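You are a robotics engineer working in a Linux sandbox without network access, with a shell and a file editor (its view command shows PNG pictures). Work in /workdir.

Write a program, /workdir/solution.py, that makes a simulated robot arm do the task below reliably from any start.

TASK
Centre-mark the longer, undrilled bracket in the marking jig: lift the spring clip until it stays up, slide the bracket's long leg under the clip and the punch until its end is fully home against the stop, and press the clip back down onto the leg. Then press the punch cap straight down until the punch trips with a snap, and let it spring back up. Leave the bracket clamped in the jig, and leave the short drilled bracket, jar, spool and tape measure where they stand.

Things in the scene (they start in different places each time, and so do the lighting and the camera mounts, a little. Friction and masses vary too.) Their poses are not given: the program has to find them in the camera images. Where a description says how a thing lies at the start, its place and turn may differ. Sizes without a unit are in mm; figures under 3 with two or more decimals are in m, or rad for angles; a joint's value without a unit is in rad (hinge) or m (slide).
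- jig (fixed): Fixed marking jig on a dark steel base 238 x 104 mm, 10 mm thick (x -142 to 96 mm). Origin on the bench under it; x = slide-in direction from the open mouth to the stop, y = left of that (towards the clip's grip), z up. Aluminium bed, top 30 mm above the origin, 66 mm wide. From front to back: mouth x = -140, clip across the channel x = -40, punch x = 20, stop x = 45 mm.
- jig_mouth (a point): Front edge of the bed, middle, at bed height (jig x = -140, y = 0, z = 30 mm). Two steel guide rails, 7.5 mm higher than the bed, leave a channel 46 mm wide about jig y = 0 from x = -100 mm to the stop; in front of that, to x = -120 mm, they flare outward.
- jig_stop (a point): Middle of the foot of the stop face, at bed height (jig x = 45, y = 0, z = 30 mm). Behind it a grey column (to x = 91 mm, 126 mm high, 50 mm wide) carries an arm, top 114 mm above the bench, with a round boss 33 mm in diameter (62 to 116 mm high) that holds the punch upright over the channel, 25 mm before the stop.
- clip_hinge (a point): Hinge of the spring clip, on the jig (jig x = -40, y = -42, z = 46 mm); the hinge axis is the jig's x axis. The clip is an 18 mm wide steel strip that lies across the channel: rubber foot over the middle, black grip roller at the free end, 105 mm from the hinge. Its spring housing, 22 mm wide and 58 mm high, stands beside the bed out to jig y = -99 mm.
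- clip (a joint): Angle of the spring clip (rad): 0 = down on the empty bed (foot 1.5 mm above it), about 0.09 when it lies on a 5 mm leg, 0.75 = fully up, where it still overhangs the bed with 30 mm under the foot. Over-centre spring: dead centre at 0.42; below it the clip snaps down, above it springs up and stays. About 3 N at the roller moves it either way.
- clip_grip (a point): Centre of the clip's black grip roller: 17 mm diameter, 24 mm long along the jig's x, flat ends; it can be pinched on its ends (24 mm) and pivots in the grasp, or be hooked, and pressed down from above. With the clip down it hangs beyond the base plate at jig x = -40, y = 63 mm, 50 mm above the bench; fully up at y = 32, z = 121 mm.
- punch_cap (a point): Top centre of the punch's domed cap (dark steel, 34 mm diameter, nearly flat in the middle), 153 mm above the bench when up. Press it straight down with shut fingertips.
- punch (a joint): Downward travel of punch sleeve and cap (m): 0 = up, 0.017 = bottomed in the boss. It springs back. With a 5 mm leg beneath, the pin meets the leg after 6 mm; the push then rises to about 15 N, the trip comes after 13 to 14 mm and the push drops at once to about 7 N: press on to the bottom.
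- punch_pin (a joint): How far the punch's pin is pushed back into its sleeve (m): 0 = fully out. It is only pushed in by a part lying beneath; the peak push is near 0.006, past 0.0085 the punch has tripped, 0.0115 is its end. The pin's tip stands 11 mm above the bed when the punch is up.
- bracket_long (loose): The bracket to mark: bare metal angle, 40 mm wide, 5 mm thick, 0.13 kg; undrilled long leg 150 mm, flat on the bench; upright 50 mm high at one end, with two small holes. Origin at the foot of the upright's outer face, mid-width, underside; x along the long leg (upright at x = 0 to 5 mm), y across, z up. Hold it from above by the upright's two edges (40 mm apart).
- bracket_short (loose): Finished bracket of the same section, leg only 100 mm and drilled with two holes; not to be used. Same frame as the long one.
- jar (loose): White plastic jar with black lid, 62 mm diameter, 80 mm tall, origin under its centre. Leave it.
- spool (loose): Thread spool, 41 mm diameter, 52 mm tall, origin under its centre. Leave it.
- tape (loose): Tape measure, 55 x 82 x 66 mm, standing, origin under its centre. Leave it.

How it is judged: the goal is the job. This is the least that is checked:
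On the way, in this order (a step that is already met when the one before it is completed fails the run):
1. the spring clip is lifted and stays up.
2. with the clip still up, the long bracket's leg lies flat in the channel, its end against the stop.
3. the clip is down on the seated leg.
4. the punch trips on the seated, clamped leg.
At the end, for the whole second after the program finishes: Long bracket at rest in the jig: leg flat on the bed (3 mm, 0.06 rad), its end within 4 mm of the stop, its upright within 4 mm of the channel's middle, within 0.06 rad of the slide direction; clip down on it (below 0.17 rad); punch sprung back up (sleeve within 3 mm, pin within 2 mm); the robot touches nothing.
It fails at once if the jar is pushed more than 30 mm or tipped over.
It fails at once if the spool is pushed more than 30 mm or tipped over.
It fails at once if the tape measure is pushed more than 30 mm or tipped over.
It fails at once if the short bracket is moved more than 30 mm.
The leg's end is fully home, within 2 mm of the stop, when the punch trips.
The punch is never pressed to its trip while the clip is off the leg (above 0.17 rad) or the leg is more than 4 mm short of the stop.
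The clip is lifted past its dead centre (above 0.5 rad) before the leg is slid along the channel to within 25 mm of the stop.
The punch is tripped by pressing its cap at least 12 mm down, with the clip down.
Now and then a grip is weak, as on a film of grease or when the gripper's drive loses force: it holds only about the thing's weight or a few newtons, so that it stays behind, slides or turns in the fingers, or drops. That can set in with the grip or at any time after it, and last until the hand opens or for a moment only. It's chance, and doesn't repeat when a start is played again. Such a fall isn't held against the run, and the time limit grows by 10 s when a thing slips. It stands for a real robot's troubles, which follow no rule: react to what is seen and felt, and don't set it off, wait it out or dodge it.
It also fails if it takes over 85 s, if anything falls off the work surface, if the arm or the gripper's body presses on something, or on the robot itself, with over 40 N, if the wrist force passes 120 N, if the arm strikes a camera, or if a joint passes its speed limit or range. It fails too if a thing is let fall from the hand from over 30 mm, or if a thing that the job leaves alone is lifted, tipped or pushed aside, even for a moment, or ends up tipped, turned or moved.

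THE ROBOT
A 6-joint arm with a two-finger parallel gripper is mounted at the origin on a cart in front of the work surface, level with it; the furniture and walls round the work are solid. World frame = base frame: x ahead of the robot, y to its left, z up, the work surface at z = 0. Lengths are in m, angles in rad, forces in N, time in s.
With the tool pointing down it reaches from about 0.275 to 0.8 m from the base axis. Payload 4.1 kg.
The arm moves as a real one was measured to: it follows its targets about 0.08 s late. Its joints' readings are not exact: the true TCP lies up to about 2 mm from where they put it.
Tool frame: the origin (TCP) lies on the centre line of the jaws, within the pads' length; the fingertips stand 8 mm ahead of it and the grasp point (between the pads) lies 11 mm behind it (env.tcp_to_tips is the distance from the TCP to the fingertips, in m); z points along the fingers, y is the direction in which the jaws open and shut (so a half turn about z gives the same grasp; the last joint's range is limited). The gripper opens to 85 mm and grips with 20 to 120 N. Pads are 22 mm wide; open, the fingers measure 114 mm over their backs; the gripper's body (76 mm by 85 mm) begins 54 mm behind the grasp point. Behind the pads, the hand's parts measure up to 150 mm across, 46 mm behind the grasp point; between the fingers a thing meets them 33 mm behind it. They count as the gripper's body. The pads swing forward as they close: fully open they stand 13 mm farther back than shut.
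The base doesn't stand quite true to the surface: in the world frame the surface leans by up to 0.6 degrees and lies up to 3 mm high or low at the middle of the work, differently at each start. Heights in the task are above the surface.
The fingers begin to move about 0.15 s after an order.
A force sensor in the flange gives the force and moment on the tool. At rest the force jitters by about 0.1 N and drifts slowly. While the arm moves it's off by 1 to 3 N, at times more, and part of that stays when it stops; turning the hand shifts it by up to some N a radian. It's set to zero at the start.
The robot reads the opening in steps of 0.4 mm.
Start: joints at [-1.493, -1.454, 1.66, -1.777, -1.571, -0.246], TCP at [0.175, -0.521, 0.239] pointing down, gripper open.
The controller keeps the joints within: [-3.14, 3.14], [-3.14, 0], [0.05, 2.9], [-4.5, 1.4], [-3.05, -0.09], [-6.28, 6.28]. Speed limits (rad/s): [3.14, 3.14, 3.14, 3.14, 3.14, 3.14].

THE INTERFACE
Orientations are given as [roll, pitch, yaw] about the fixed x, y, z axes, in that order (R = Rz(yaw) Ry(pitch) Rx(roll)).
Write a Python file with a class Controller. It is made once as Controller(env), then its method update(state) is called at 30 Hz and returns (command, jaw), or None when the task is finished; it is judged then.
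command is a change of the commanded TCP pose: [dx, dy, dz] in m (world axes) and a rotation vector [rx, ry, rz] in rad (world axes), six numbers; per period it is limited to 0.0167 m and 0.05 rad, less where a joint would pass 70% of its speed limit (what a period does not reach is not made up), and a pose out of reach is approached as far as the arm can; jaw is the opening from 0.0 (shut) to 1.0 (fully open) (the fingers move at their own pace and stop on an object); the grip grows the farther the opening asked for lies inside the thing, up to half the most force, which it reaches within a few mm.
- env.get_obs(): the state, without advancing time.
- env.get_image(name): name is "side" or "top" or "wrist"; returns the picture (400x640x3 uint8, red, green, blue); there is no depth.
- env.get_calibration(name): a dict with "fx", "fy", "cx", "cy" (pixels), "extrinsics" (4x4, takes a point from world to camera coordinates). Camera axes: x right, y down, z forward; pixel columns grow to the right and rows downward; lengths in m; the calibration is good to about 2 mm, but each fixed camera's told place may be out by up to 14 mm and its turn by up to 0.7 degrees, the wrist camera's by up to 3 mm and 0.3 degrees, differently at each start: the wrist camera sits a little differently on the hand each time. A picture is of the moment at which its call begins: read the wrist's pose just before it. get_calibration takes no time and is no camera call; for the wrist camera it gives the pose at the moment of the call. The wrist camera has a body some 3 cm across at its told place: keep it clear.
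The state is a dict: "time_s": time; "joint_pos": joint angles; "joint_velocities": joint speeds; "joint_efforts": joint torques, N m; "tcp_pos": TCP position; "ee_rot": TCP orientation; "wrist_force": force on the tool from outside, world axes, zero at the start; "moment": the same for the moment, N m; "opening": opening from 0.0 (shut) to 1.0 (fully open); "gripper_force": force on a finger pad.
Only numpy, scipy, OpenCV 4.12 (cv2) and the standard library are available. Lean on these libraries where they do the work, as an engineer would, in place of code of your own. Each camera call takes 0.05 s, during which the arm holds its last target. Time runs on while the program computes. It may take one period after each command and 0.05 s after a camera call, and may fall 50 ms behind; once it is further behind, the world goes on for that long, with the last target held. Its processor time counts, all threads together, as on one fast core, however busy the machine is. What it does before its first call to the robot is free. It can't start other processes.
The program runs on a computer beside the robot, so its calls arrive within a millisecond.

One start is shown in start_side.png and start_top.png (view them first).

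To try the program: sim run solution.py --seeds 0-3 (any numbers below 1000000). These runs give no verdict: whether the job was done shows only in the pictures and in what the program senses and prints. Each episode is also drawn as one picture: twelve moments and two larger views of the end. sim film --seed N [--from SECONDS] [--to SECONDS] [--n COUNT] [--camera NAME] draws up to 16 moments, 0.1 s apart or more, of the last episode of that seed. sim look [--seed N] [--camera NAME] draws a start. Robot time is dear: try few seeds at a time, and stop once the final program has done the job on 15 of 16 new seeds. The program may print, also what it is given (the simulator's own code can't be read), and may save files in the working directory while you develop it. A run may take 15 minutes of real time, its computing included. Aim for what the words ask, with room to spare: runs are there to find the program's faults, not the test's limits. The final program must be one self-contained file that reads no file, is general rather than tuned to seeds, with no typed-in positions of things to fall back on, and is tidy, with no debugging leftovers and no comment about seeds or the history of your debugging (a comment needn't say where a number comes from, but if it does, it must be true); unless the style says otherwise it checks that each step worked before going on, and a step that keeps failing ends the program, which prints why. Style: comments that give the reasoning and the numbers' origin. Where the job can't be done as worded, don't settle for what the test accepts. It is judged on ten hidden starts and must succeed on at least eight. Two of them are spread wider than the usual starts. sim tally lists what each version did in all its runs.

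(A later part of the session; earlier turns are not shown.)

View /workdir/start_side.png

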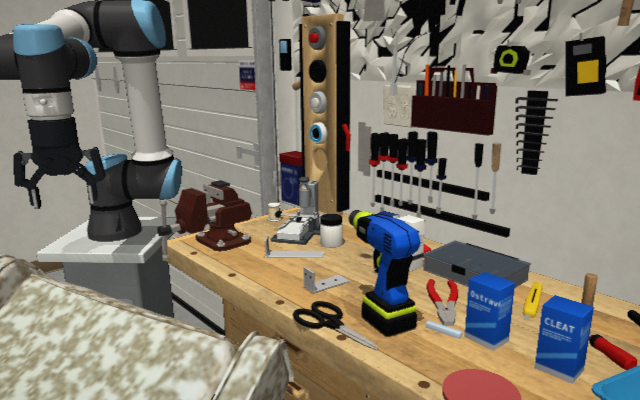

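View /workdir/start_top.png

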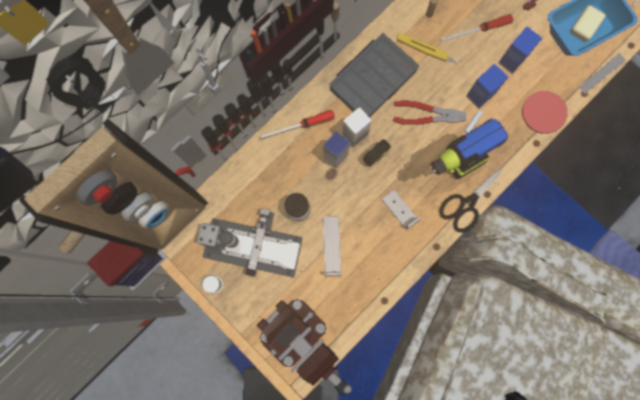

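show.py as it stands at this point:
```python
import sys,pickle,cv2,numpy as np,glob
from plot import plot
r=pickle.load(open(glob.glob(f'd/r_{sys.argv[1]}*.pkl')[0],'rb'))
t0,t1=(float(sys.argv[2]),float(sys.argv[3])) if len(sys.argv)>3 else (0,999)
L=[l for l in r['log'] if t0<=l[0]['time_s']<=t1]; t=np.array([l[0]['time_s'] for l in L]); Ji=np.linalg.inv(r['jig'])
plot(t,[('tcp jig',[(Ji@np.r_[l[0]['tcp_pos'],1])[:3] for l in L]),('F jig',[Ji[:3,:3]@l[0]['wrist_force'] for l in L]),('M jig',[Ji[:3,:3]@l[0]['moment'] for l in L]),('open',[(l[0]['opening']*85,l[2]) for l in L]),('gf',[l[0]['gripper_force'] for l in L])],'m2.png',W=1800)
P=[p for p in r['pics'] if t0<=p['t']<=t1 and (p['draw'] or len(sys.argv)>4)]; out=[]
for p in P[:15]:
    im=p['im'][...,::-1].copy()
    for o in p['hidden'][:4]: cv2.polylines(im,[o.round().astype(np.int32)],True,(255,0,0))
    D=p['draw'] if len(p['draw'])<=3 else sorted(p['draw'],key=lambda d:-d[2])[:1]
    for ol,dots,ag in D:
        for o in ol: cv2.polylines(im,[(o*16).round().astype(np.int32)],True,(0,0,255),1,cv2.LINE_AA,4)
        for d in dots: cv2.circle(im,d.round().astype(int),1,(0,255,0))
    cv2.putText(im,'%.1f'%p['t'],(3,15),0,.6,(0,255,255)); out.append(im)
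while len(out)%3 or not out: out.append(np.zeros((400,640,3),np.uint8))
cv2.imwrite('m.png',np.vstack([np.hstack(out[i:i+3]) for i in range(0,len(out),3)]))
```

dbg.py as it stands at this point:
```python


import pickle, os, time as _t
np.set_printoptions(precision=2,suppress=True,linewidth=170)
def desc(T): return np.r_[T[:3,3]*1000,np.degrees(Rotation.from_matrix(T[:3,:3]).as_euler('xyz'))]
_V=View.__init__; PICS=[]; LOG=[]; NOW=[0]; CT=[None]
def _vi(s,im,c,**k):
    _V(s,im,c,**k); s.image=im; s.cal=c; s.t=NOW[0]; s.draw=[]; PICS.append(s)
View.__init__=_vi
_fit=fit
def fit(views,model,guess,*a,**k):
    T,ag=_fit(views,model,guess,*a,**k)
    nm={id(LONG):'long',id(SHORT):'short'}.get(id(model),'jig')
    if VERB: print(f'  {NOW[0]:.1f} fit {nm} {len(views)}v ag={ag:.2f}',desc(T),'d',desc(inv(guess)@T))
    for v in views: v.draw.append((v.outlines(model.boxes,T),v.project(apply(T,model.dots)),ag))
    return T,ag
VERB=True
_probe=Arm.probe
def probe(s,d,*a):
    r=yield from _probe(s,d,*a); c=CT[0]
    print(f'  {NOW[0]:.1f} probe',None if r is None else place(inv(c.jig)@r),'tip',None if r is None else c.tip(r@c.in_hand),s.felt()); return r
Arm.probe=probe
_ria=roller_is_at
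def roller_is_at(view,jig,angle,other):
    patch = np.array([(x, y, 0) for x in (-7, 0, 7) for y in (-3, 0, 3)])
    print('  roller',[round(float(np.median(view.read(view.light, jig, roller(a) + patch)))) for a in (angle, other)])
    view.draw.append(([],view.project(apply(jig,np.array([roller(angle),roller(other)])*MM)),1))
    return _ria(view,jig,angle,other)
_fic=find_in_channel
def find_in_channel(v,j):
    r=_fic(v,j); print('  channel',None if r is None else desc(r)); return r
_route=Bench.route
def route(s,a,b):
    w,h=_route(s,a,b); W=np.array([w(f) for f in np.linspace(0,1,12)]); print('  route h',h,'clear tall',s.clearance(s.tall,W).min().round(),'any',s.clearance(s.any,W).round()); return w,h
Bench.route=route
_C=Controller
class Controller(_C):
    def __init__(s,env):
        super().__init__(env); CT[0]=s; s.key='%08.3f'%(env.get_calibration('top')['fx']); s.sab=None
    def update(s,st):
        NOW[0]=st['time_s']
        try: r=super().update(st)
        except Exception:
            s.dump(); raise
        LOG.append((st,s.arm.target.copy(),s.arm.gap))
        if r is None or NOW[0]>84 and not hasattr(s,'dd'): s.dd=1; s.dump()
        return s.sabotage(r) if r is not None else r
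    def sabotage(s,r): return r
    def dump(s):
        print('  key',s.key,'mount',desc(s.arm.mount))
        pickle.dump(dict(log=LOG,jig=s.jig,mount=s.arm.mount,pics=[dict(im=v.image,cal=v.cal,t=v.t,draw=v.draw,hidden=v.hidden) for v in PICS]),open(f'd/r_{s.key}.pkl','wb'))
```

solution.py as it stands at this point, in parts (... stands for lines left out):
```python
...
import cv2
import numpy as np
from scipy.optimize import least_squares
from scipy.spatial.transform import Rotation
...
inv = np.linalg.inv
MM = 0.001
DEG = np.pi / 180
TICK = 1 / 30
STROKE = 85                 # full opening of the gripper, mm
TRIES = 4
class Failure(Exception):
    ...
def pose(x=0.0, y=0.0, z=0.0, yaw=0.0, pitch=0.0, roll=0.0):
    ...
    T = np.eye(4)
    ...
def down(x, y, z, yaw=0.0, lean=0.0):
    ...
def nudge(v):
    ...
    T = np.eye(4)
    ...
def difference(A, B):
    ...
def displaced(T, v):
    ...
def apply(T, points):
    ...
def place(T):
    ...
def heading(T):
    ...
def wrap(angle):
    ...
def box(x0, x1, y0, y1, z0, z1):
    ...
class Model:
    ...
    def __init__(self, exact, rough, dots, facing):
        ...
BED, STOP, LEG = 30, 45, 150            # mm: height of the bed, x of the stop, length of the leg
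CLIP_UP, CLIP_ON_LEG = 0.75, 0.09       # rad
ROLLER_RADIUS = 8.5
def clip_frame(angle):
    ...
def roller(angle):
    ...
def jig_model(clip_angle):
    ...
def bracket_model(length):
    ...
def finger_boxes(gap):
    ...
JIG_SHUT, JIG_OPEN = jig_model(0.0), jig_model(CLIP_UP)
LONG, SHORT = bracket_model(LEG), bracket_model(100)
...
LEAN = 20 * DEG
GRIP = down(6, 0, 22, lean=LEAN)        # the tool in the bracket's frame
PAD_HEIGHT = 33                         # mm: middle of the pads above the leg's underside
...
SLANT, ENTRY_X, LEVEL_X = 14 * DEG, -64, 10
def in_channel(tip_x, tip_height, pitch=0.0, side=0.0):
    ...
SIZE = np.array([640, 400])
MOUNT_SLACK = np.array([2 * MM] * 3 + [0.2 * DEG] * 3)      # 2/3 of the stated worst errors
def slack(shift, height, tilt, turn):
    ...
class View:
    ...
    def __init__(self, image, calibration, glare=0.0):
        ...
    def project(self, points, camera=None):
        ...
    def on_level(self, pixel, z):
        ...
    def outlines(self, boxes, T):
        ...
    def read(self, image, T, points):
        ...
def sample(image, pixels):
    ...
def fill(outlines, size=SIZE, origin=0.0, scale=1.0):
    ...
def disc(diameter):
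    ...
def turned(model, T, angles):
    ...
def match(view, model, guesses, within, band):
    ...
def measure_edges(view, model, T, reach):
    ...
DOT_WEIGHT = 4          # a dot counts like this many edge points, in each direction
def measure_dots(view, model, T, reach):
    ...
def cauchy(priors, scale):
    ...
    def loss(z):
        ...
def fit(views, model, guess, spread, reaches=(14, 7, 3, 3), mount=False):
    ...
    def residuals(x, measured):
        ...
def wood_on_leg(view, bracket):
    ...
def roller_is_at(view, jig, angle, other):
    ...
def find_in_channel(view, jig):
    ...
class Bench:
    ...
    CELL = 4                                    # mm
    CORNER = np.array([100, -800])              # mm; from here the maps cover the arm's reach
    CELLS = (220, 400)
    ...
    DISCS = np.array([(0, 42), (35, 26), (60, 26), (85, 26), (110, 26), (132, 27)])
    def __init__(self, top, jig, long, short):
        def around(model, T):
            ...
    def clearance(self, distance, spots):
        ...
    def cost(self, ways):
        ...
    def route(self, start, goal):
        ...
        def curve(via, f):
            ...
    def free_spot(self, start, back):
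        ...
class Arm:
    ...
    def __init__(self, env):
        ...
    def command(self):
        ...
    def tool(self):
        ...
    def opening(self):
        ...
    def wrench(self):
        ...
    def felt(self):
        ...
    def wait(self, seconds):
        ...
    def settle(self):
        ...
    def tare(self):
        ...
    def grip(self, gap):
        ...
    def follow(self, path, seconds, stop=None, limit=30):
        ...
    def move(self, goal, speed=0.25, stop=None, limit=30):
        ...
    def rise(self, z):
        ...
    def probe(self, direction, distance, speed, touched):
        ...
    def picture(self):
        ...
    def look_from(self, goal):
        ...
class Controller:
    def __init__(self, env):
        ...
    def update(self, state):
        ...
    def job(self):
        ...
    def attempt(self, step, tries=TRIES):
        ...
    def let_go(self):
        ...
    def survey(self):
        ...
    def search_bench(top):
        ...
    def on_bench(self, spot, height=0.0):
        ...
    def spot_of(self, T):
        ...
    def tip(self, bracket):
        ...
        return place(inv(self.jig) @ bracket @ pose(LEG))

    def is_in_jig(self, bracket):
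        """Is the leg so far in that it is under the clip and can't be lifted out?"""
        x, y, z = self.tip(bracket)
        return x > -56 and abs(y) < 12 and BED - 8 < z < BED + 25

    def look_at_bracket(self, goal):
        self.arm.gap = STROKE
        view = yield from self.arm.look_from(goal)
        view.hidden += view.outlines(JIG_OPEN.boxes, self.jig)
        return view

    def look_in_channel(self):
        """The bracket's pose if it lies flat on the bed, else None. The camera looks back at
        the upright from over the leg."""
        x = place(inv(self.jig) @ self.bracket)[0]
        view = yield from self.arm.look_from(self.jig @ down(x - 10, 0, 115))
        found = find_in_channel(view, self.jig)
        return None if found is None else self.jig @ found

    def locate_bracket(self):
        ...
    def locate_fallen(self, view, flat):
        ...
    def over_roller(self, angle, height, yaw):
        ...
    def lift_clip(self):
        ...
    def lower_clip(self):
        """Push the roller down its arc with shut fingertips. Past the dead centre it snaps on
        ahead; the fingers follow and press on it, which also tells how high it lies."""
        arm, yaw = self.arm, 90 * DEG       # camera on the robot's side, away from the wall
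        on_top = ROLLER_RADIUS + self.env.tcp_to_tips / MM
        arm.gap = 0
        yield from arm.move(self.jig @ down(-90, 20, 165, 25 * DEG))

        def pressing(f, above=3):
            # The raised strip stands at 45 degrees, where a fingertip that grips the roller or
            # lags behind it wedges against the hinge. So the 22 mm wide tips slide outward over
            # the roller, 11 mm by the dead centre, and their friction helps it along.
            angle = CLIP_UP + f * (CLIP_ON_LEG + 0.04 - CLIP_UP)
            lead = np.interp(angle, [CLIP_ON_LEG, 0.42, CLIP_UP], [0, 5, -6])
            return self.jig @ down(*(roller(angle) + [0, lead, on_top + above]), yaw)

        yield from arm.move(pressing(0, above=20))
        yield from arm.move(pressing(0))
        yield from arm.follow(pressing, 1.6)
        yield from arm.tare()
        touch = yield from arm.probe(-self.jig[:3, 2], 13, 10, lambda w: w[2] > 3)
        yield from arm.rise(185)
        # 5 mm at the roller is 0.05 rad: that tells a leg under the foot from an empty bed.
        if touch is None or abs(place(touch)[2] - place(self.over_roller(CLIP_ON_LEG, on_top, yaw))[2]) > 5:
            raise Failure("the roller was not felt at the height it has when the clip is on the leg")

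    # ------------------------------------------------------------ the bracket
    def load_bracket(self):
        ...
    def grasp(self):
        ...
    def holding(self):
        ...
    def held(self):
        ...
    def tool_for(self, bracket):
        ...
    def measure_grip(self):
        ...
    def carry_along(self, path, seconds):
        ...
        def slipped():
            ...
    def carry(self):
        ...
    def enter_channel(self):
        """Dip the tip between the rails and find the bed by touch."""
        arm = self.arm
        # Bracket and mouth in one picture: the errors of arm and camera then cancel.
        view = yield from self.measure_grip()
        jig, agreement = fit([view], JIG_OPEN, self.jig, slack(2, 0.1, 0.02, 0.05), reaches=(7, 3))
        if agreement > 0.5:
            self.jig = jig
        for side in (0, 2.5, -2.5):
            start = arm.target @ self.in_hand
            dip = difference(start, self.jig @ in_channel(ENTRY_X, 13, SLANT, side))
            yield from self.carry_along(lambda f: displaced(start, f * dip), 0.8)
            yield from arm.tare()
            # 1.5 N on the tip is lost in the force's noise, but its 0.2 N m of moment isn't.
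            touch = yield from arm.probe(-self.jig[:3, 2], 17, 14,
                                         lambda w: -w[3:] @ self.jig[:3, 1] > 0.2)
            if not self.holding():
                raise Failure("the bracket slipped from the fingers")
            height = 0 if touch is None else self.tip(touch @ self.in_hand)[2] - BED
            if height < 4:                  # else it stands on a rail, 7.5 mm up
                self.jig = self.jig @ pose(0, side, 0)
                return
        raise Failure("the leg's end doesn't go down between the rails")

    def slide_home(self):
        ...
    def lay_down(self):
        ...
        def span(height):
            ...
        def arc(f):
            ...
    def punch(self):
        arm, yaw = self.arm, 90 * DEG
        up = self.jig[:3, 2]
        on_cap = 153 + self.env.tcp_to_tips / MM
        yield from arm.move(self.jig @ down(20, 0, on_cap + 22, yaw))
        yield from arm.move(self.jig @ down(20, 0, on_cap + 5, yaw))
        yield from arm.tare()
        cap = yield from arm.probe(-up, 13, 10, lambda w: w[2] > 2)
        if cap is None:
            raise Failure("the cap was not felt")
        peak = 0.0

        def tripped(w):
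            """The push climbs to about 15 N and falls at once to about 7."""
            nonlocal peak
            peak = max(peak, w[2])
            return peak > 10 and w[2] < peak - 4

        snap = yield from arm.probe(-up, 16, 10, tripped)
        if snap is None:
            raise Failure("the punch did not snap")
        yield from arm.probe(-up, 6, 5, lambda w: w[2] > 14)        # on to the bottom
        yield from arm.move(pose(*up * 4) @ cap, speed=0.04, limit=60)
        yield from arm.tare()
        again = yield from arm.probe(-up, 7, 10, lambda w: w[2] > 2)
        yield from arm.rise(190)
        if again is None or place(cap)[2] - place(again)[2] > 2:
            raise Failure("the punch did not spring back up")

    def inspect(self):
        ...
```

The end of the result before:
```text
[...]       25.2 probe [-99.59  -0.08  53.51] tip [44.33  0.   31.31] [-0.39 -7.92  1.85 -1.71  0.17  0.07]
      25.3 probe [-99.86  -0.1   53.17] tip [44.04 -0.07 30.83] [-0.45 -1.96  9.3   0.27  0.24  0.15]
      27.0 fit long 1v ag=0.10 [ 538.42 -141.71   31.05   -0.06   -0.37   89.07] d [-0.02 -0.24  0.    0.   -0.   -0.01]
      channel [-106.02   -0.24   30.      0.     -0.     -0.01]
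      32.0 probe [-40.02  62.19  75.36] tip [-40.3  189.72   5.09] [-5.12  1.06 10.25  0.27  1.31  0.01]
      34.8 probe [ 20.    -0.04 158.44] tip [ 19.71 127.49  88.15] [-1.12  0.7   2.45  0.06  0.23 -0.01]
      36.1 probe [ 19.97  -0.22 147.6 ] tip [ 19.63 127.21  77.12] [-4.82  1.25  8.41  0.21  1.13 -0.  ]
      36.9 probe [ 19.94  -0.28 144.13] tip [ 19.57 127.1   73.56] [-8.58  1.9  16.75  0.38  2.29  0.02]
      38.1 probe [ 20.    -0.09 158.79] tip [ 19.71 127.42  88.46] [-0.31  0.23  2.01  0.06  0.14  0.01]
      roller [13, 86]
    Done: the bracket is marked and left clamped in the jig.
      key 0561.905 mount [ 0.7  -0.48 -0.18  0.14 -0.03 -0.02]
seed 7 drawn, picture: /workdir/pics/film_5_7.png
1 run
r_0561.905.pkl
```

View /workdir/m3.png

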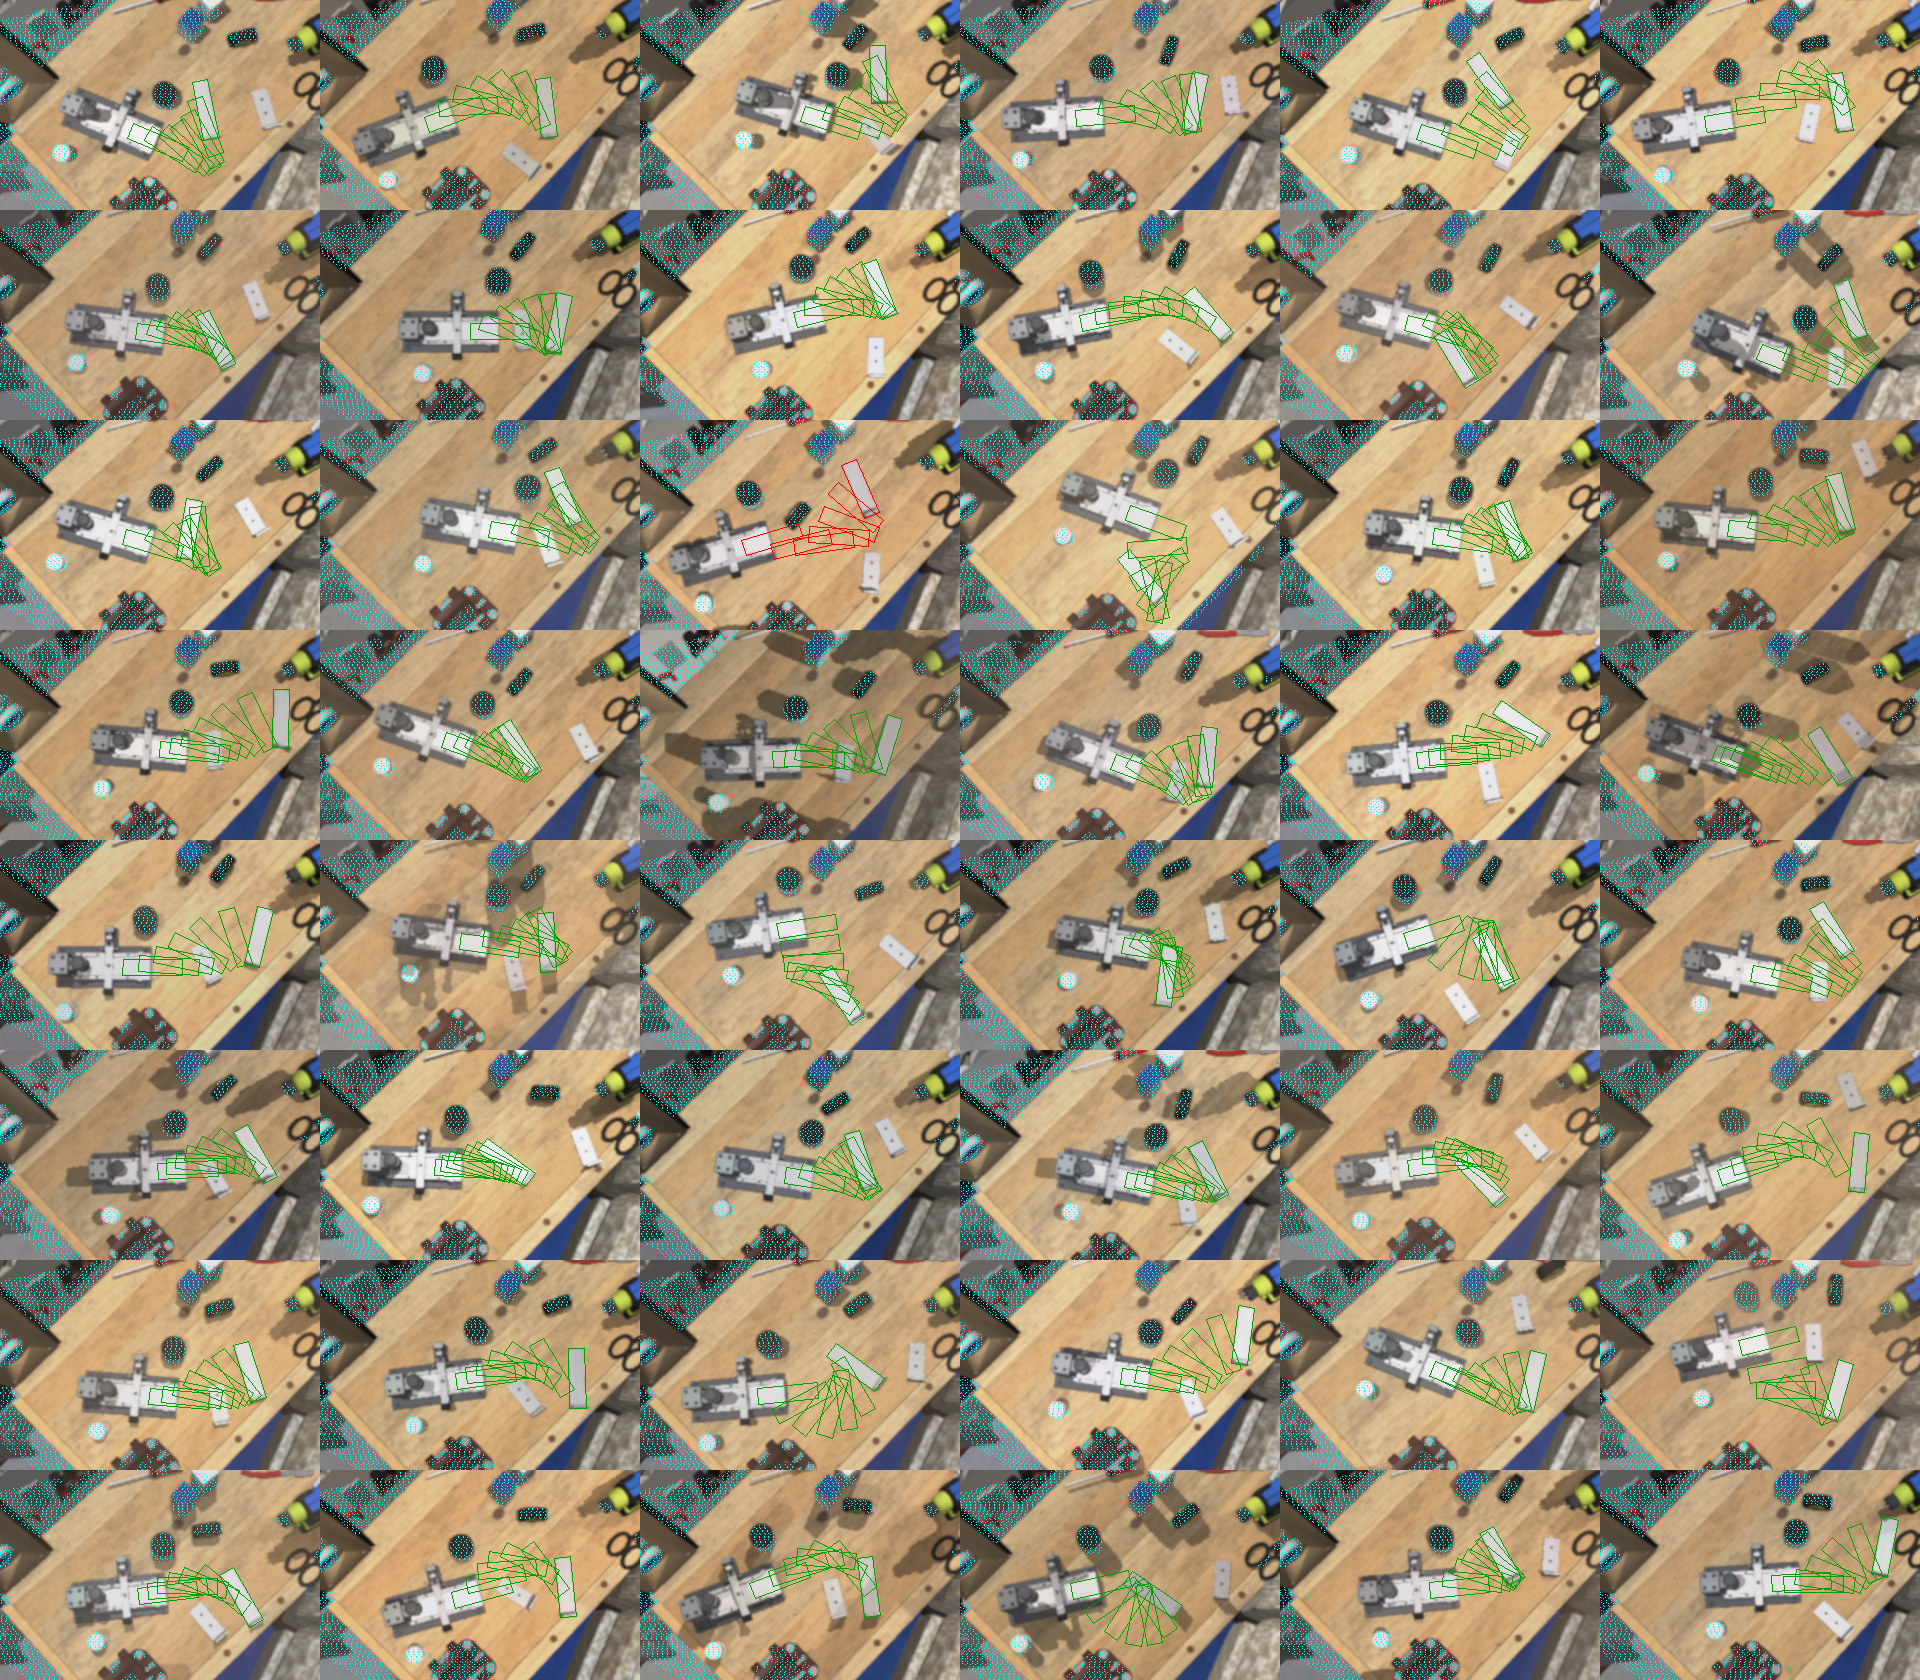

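```bash
cd /workdir; python3 show.py 0561 22 99; sed -i "s/'%08.3f'%(env.get_calibration('top')\['fx'\])/'%05d'%(abs(env.get_calibration('top')['extrinsics'][0][3])*1e6%1e5)/" dbg.py
```

View /workdir/pics/film_5_7.png

View /workdir/m2.png

View /workdir/m.png

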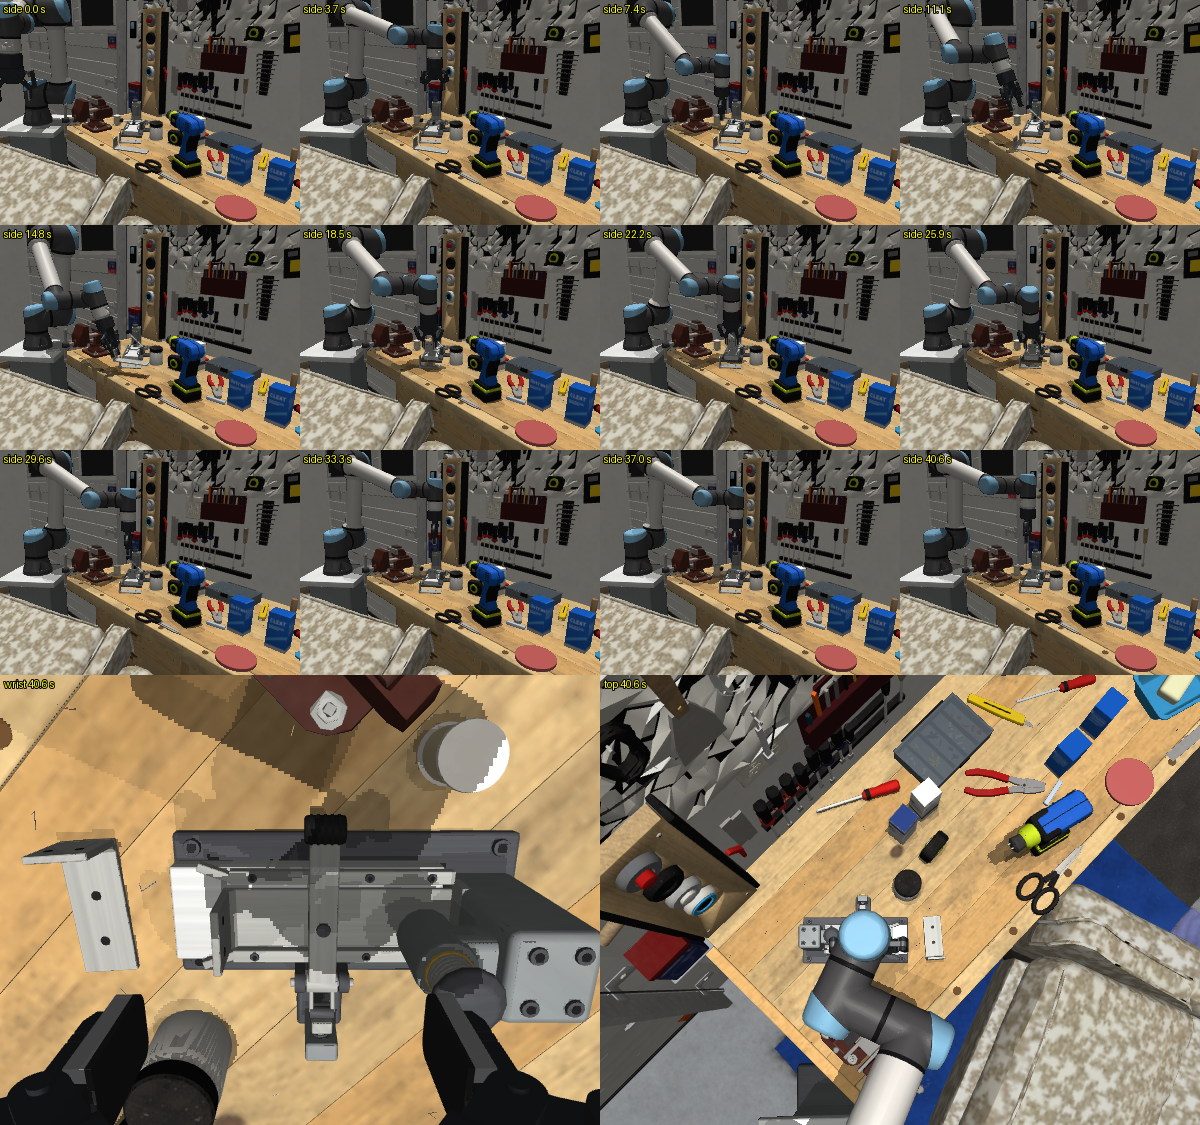

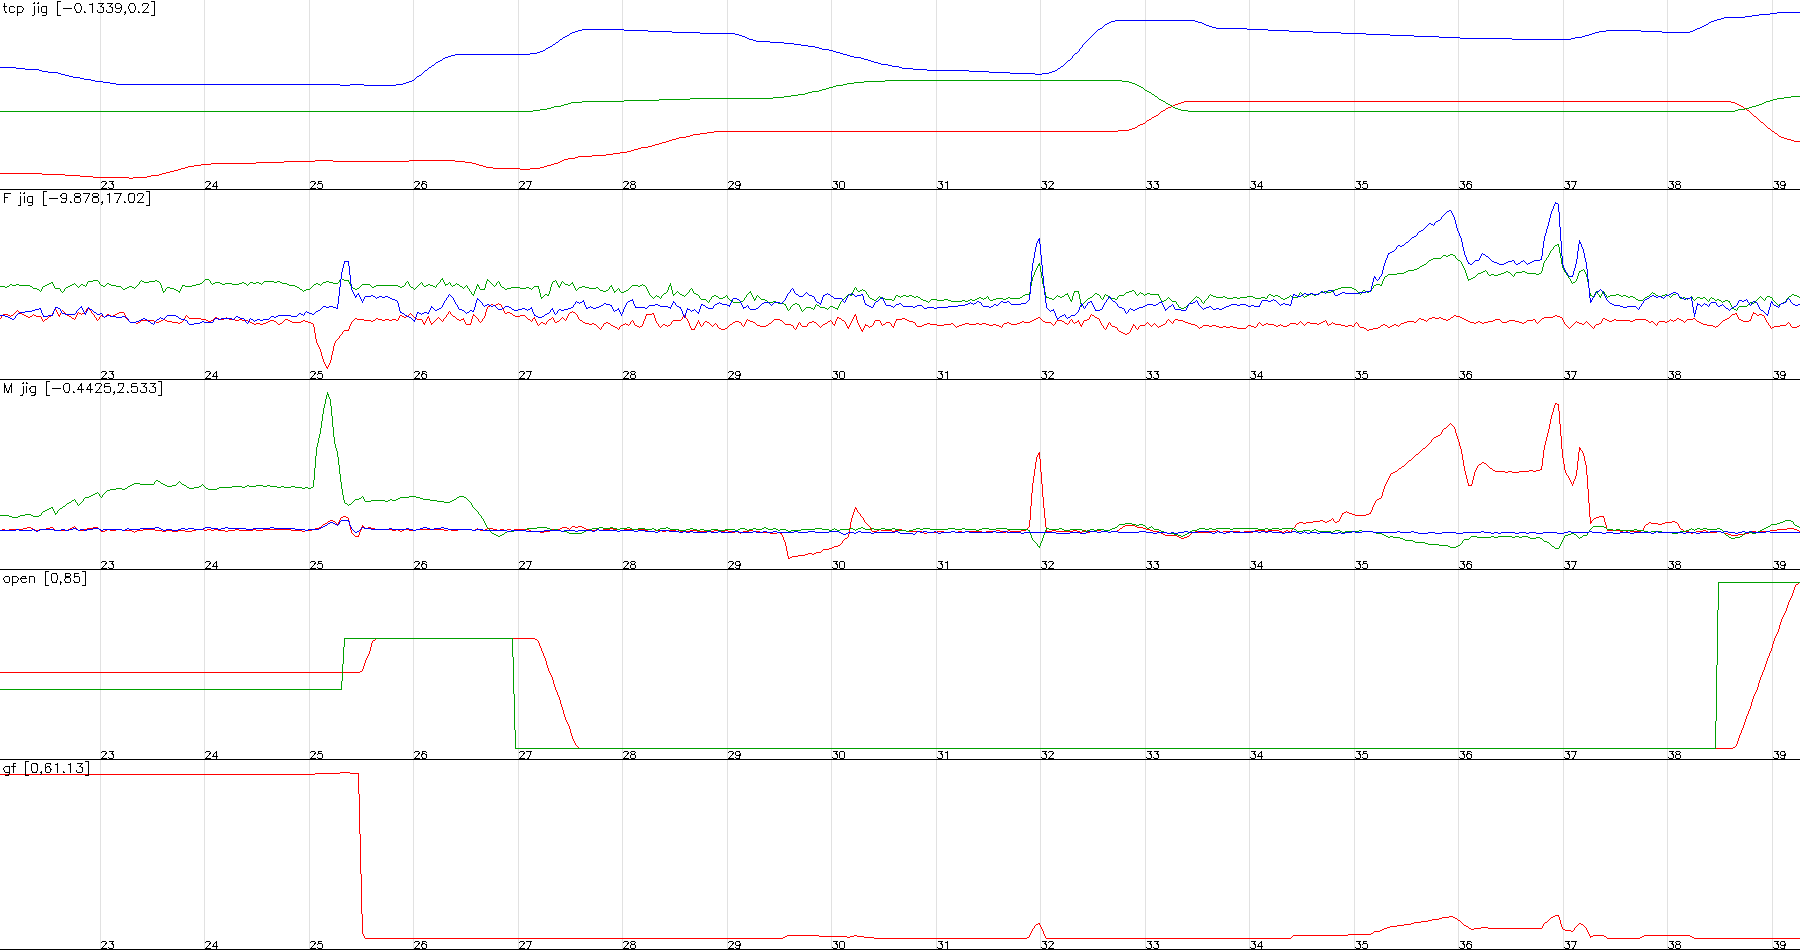

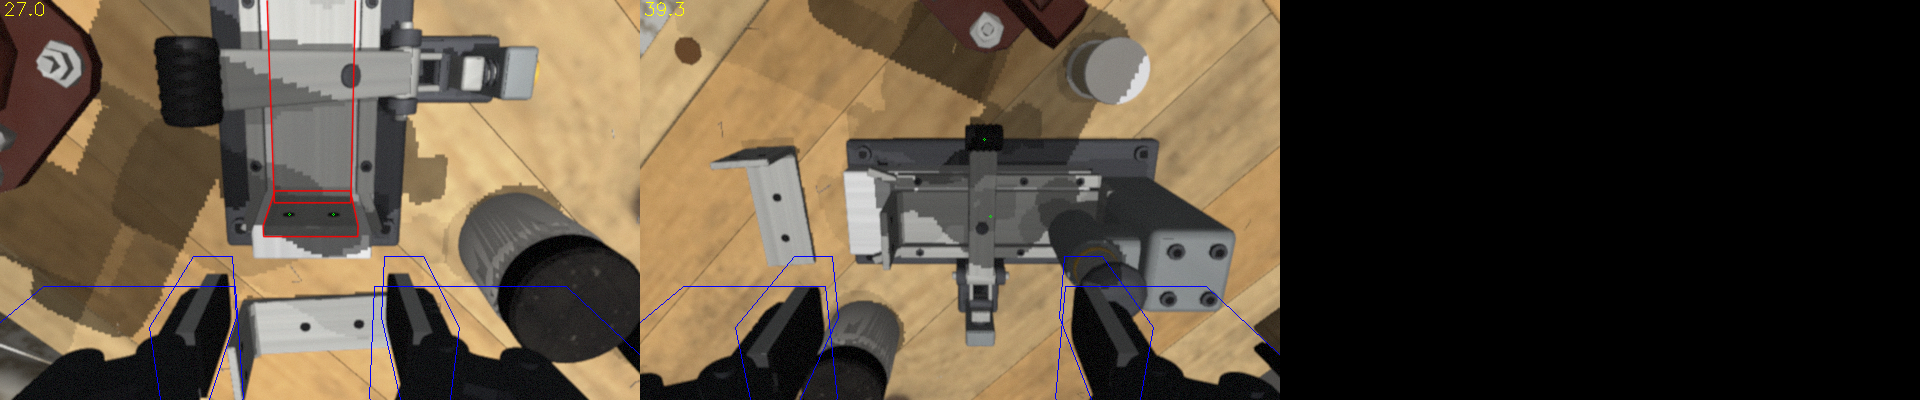

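```bash
cd /workdir; python3 - <<'E'
import pickle,numpy as np
r=pickle.load(open('d/r_0561.905.pkl','rb')); Ji=np.linalg.inv(r['jig'])
for s,T,g in r['log'][::2]:
    if 34<s['time_s']<38.4: print(round(s['time_s'],2),round((Ji@np.r_[s['tcp_pos'],1])[2]*1000,2),round(s['wrist_force'][2],1),round(s['gripper_force'],3),end=' | ')
from solution import *
p=[p for p in r['pics'] if abs(p['t']-27)<.1][0]
v=View(p['im'],p['cal']); v.camera=v.told@r['mount']; v.hidden=p['hidden']
v.hidden=v.hidden+v.outlines(LONG.boxes,r['jig']@in_channel(45,0))
J,a=fit([v],JIG_OPEN,r['jig'],slack(2,1,.05,.1),(7,3)); print('\n',a,place(Ji@J),place(find_in_channel(v,J)))
E
```

```text
34.02 165.38 0.3 0.0 | 34.09 164.73 0.0 0.0 | 34.16 164.07 1.1 0.0 | 34.23 163.42 1.1 0.0 | 34.29 162.77 0.3 0.0 | 34.36 162.12 0.4 0.0 | 34.42 161.47 1.9 1.039 | 34.49 160.92 1.8 0.865 | 34.56 160.29 2.0 0.934 | 34.62 159.65 2.0 0.981 | 34.69 159.0 2.4 1.017 | 34.76 158.44 2.7 1.046 | 34.83 157.9 1.8 1.048 | 34.89 157.78 2.4 1.086 | 34.96 157.33 2.1 1.117 | 35.02 156.7 2.2 1.155 | 35.09 156.05 2.3 1.194 | 35.16 155.4 2.5 1.324 | 35.23 154.84 4.3 2.333 | 35.29 154.26 6.8 3.445 | 35.36 153.73 8.8 4.093 | 35.42 153.15 9.9 4.506 | 35.49 152.55 10.3 4.933 | 35.56 151.95 11.3 5.366 | 35.62 151.35 12.3 5.805 | 35.69 150.75 13.0 6.249 | 35.76 150.15 13.2 6.697 | 35.83 149.55 14.2 7.149 | 35.89 148.95 15.4 7.605 | 35.96 148.34 14.5 7.381 | 36.02 147.6 10.9 5.617 | 36.09 146.89 7.0 3.703 | 36.16 147.12 7.5 3.466 | 36.23 147.1 8.7 4.038 | 36.29 146.81 7.9 3.647 | 36.36 146.45 7.1 3.381 | 36.42 146.11 6.8 3.379 | 36.49 145.78 7.3 3.407 | 36.56 145.46 6.9 3.436 | 36.62 145.13 7.4 3.465 | 36.69 144.82 7.2 3.494 | 36.76 144.49 7.6 3.523 | 36.83 144.23 11.3 5.483 | 36.89 144.13 15.3 7.49 | 36.96 144.12 16.6 8.233 | 37.02 144.74 5.8 2.879 | 37.09 146.48 4.9 2.57 | 37.16 149.68 10.7 5.523 | 37.23 153.6 6.8 3.474 | 37.29 157.3 1.5 0.818 | 37.36 160.35 2.8 0.923 | 37.42 162.1 1.0 0.0 | 37.49 162.49 0.2 0.0 | 37.56 162.49 0.1 0.0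 | 37.62 162.45 0.0 0.0 | 37.69 162.13 0.0 0.0 | 37.76 161.53 0.6 0.605 | 37.83 160.97 1.5 0.884 | 37.89 160.36 1.6 0.948 | 37.96 159.73 1.3 0.975 | 38.02 159.1 2.0 1.011 | 38.09 158.48 2.1 1.038 | 38.16 158.51 1.3 0.919 | 38.23 160.82 1.6 0.653 | 38.29 165.89 0.5 0.0 | 38.36 172.98 0.5 0.0 | 
 0.9325153374233128 [-0.87966353  0.01464905 -0.29644988] [-105.24449998   -0.27040962   30.00215217]
```

```bash
cd /workdir; python3 - <<'E'
s=open('solution.py').read()
s=s.replace('''        view = yield from self.arm.look_from(self.jig @ down(x - 10, 0, 115))
''','''        view = yield from self.arm.look_from(self.jig @ down(x - 10, 0, 115))
        view.hidden += view.outlines(LONG.boxes, self.bracket)
        self.refit_jig(view)
''')
s=s.replace('''    def look_at_bracket(self, goal):''','''    def refit_jig(self, view):
        """The joints' errors change with the arm's posture by a mm or so. Measuring jig and
        bracket in the same picture cancels them, and the camera's too."""
        jig, agreement = fit([view], JIG_OPEN, self.jig, slack(2, 0.1, 0.02, 0.05), reaches=(7, 3))
        if agreement > 0.5:
            self.jig = jig

    def look_at_bracket(self, goal):''')
a=s.index("        # Bracket and mouth in one picture"); b=s.index("        for side in (0, 2.5")
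s=s[:a]+"        self.refit_jig((yield from self.measure_grip()))\n"+s[b:]
s=s.replace('''        yield from arm.tare()
        cap = yield from arm.probe(-up, 13, 10, lambda w: w[2] > 2)
''','''        yield from arm.tare()

        def on_it(w):
            """The cap yields to 2 N, which the pads feel better than the wrist does."""
            return arm.state["gripper_force"] > 0.4 or w[2] > 4

        cap = yield from arm.probe(-up, 13, 10, on_it)
''')
s=s.replace("again = yield from arm.probe(-up, 7, 10, lambda w: w[2] > 2)","again = yield from arm.probe(-up, 7, 10, on_it)")
s=s.replace("snap = yield from arm.probe(-up, 16, 10, tripped)","snap = yield from arm.probe(-up, 17, 10, tripped)")
open('solution.py','w').write(s)
s=open('dbg.py').read()
s=s.replace("if VERB: print","if VERB and NOW[0]>0 and (ag<.85 or nm=='long' and len(views)==1 and a[0][2]>.0015): print").replace("print(f'  {NOW[0]:.1f} probe',None if r is None else place(inv(c.jig)@r),'tip',None if r is None else c.tip(r@c.in_hand),s.felt())","print(f'  {NOW[0]:.1f} probe',None if r is None else c.tip(r@c.in_hand) if s.gap else place(inv(c.jig)@r))")
s=s.replace("        print('  key'","""        e=s.env.get_image('top'); cv2.imwrite(f'd/e_{s.key}.png',np.hstack([PICS[0].image[100:340,150:480],e[100:340,150:480],cv2.absdiff(e,PICS[0].image)[100:340,150:480]*np.uint8(2)])[...,::-1])
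        print('  key'""")
open('dbg.py','w').write(s)
E
cat solution.py dbg.py > dev.py; sim run dev.py --seeds 1-5
```

```text
seed 1: ran (41.62 s, 0.43 s of it while the program computed)
  peaks (forces smoothed over 0.04 s; joint_speed as a share of its limit): {'wrist_N': 19.1, 'joint_speed': 0.42}
  printed:
      roller [12, 74]
      11.8 fit long 1v ag=0.74 [ 634.14 -280.39    2.72    0.36   -0.45 -175.53] d [-0.77 -0.24  0.31  0.   -0.08 -0.58]
      14.1 fit long 1v ag=1.00 [ 491.32 -291.51    3.21   -0.5     0.47    4.48] d [ 0.01  0.24 -0.38 -0.13 -0.01 -0.  ]
      route h 60 clear tall 28.0 any [ 24.  35.  44.  49.  49.  53.  50.  39.   7. -23. -27. -27.]
      15.3 fit long 1v ag=1.00 [ 491.24 -290.99   62.86   -0.47    0.49    4.47] d [-0.24 -0.03 -0.37 -0.11  0.12 -0.01]
      18.4 fit long 1v ag=1.00 [ 577.44 -125.41   61.51    0.57    0.4   109.31] d [-0.   -0.11 -0.16  0.11  0.16  0.15]
      20.8 probe [-63.97   0.03  29.19]
      26.0 probe [44.27 -0.05 31.32]
      26.2 probe [43.84 -0.16 30.23]
      27.9 fit long 1v ag=0.10 [540.   -17.47  31.22   0.45   0.25 109.19] d [ 0.19 -0.54 -0.    0.    0.   -0.01]
      channel [-105.81   -0.54   30.      0.      0.     -0.01]
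      32.9 probe [-40.02  62.19  75.34]
      35.4 probe [ 19.99   0.   161.47]
      37.0 probe [ 19.96  -0.15 147.21]
      37.8 probe [ 19.96  -0.21 144.04]
      39.0 probe [ 19.98  -0.01 161.36]
      roller [43, 165]
    Done: the bracket is marked and left clamped in the jig.
      key 18247 mount [ 1.67 -0.96 -0.39  0.18  0.04 -0.01]
seed 2: ran (41.19 s, 0.44 s of it while the program computed)
  peaks (forces smoothed over 0.04 s; joint_speed as a share of its limit): {'wrist_N': 17.32, 'joint_speed': 0.42}
  printed:
      roller [15, 130]
      11.4 fit long 1v ag=0.73 [ 724.9  -312.61   -2.18   -0.45   -0.21  178.86] d [-0.38 -0.28  0.8   0.01 -0.19 -0.23]
      13.2 fit long 1v ag=1.00 [ 583.04 -309.5    -0.48    0.49   -0.86   -1.32] d [ 0.21  0.32  1.16  0.05 -0.51 -0.11]
      route h 60 clear tall 10.0 any [  4.  11.  18.  18.  13.   7.   0. -15. -26. -37. -42. -37.]
      14.4 fit long 1v ag=1.00 [ 582.5  -309.74   56.54    0.32    0.58   -1.25] d [-0.36  0.04 -0.38 -0.14  0.54  0.07]
      18.5 fit long 1v ag=0.80 [ 511.66 -254.42   57.51    0.19   -0.51   70.78] d [-0.03 -0.07  0.08  0.   -0.08  0.11]
      20.8 probe [-63.98   0.04  31.03]
      25.9 probe [44.26 -0.21 31.45]
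      26.0 probe [44.   -0.4  31.25]
      27.6 fit long 1v ag=0.09 [ 551.05 -146.04   28.37    0.17   -0.43   70.65] d [-0.14  0.85  0.   -0.   -0.   -0.01]
      channel [-105.14   -1.15   30.     -0.     -0.     -0.01]
      32.5 probe [-40.    62.18  76.34]
      35.0 probe [ 20.01  -0.02 162.16]
      36.6 probe [ 20.05  -0.19 148.15]
      37.4 probe [ 20.05  -0.26 144.94]
      38.6 probe [ 20.02  -0.02 162.35]
      roller [28, 155]
    Done: the bracket is marked and left clamped in the jig.
      key 12791 mount [-0.91 -1.75 -0.61  0.17 -0.05 -0.01]
seed 3: ran (41.83 s, 0.54 s of it while the program computed)
  peaks (forces smoothed over 0.04 s; joint_speed as a share of its limit): {'wrist_N': 18.73, 'joint_speed': 0.41}
  printed:
      roller [36, 170]
      11.8 fit long 1v ag=0.79 [ 646.32 -306.2    -0.38   -0.11    0.45  166.45] d [-2.32 -0.1   0.24  0.   -0.05 -0.58]
      14.1 fit long 1v ag=1.00 [ 515.01 -275.11   -1.66    0.1    -0.65  -13.55] d [ 0.12 -0.46 -0.23  0.   -0.05  0.01]
      route h 60 clear tall 22.0 any [ 23.  42.  28.  22.  26.  47.  50.  28.   4. -23. -27. -27.]
      15.3 fit long 1v ag=0.99 [ 514.22 -274.95   57.74    0.18   -0.41  -13.55] d [-0.09 -0.02 -0.12  0.07  0.09  0.01]
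      18.5 fit long 1v ag=1.00 [ 559.32 -137.93   58.18   -0.52    0.03   92.72] d [-0.14  0.03 -0.11 -0.02 -0.    0.01]
      20.9 probe [-63.97   0.03  29.67]
      26.0 probe [44.33 -0.01 31.3 ]
      26.2 probe [43.96 -0.12 30.35]
      27.8 fit long 1v ag=0.10 [555.78 -23.05  28.31  -0.51   0.03  92.73] d [ 0.48  0.39  0.   -0.    0.    0.  ]
      channel [-105.52   -0.61   30.     -0.      0.      0.  ]
      32.9 probe [-40.01  62.19  74.69]
      35.5 probe [ 19.99  -0.03 160.54]
      37.1 probe [ 20.01  -0.19 146.76]
      38.0 probe [ 20.01  -0.26 143.35]
      39.2 probe [ 19.99  -0.03 160.75]
      roller [18, 77]
    Done: the bracket is marked and left clamped in the jig.
      key 34016 mount [ 0.4  -0.21 -0.06  0.07 -0.03 -0.02]
seed 4: ran (39.67 s, 0.4 s of it while the program computed)
  peaks (forces smoothed over 0.04 s; joint_speed as a share of its limit): {'wrist_N': 16.96, 'joint_speed': 0.5}
  printed:
      roller [26, 160]
      11.6 fit long 1v ag=0.74 [ 733.63 -208.45    0.74    0.07   -0.55 -147.45] d [ 0.23  0.29  0.28  0.   -0.07  0.48]
      13.4 fit long 1v ag=1.00 [ 612.93 -285.88    2.28   -0.08    0.37   32.72] d [ 0.01 -0.2  -0.02  0.01  0.04  0.18]
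      route h 60 clear tall 17.0 any [ 23.   5.  -7. -16. -23. -29. -33. -38. -42. -42. -27. -27.]
      14.6 fit long 1v ag=1.00 [ 613.25 -285.48   61.38   -0.04    0.42   32.75] d [ 0.04 -0.06 -0.16  0.02 -0.07  0.03]
      17.2 fit long 1v ag=1.00 [ 499.63 -204.59   61.93    0.27    0.43   70.41] d [-0.01  0.06  0.04  0.02  0.02 -0.03]
      19.6 probe [-63.99   0.01  29.69]
      24.7 probe [44.3  -0.02 31.23]
      24.9 probe [43.93 -0.22 30.31]
      26.6 fit long 1v ag=0.10 [538.61 -97.12  31.09   0.24   0.41  70.45] d [-0.49  0.46  0.   -0.   -0.   -0.  ]
      channel [-105.49   -0.54   30.     -0.     -0.     -0.  ]
      31.3 probe [-40.    62.18  78.27]
      33.5 probe [ 20.    -0.02 164.12]
      35.1 probe [ 20.03  -0.17 150.05]
      35.9 probe [ 20.05  -0.22 146.94]
      37.1 probe [ 20.    -0.03 164.32]
      roller [33, 148]
    Done: the bracket is marked and left clamped in the jig.
      key 18226 mount [ 0.12  0.44  0.08  0.14 -0.02 -0.01]
seed 5: ran (42.85 s, 0.37 s of it while the program computed)
  peaks (forces smoothed over 0.04 s; joint_speed as a share of its limit): {'wrist_N': 17.76, 'joint_speed': 0.42}
  printed:
      roller [17, 102]
      11.9 fit long 1v ag=0.69 [ 659.33 -307.18   -2.97   -0.35    0.01 -172.37] d [-2.09  0.57  0.33  0.   -0.06 -0.56]
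      14.2 fit long 1v ag=1.00 [ 526.38 -324.93   -2.65    0.34   -0.46    7.55] d [ 0.09  0.19  0.19  0.   -0.23 -0.07]
      route h 60 clear tall 11.0 any [ 27.  30.  21.  11.  25.  26.  15.   1. -11. -15. -27. -27.]
      15.4 fit long 1v ag=1.00 [ 526.55 -325.04   56.78    0.51   -0.19    7.56] d [ 0.38  0.06  0.49  0.15 -0.12  0.02]
      20.4 fit long 1v ag=1.00 [ 571.66 -118.75   57.49    0.05   -0.5    98.02] d [ 0.04 -0.08 -0.19  0.11 -0.14 -0.16]
      22.6 probe [-63.98   0.03  31.96]
      27.8 probe [44.31 -0.18 31.57]
      27.9 probe [44.04 -0.35 31.29]
      29.6 fit long 1v ag=0.10 [556.93  -4.67  28.5   -0.08  -0.36  98.18] d [-0.35 -0.04  0.    0.   -0.    0.  ]
      channel [-105.35   -1.04   30.      0.     -0.      0.  ]
      34.3 probe [-40.01  62.19  77.61]
      36.6 probe [ 20.    -0.01 163.43]
      38.2 probe [ 20.01  -0.16 149.27]
      39.0 probe [ 20.    -0.22 146.12]
      40.3 probe [ 20.    -0.03 163.35]
      roller [24, 120]
    Done: the bracket is marked and left clamped in the jig.
      key 23236 mount [-0.81  1.71  0.53  0.05 -0.05 -0.01]
seed 1 drawn, picture: /workdir/pics/film_10_1.png
seed 2 drawn, picture: /workdir/pics/film_10_2.png
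seed 3 drawn, picture: /workdir/pics/film_10_3.png
seed 4 drawn, picture: /workdir/pics/film_10_4.png
seed 5 drawn, picture: /workdir/pics/film_10_5.png
5 run
```

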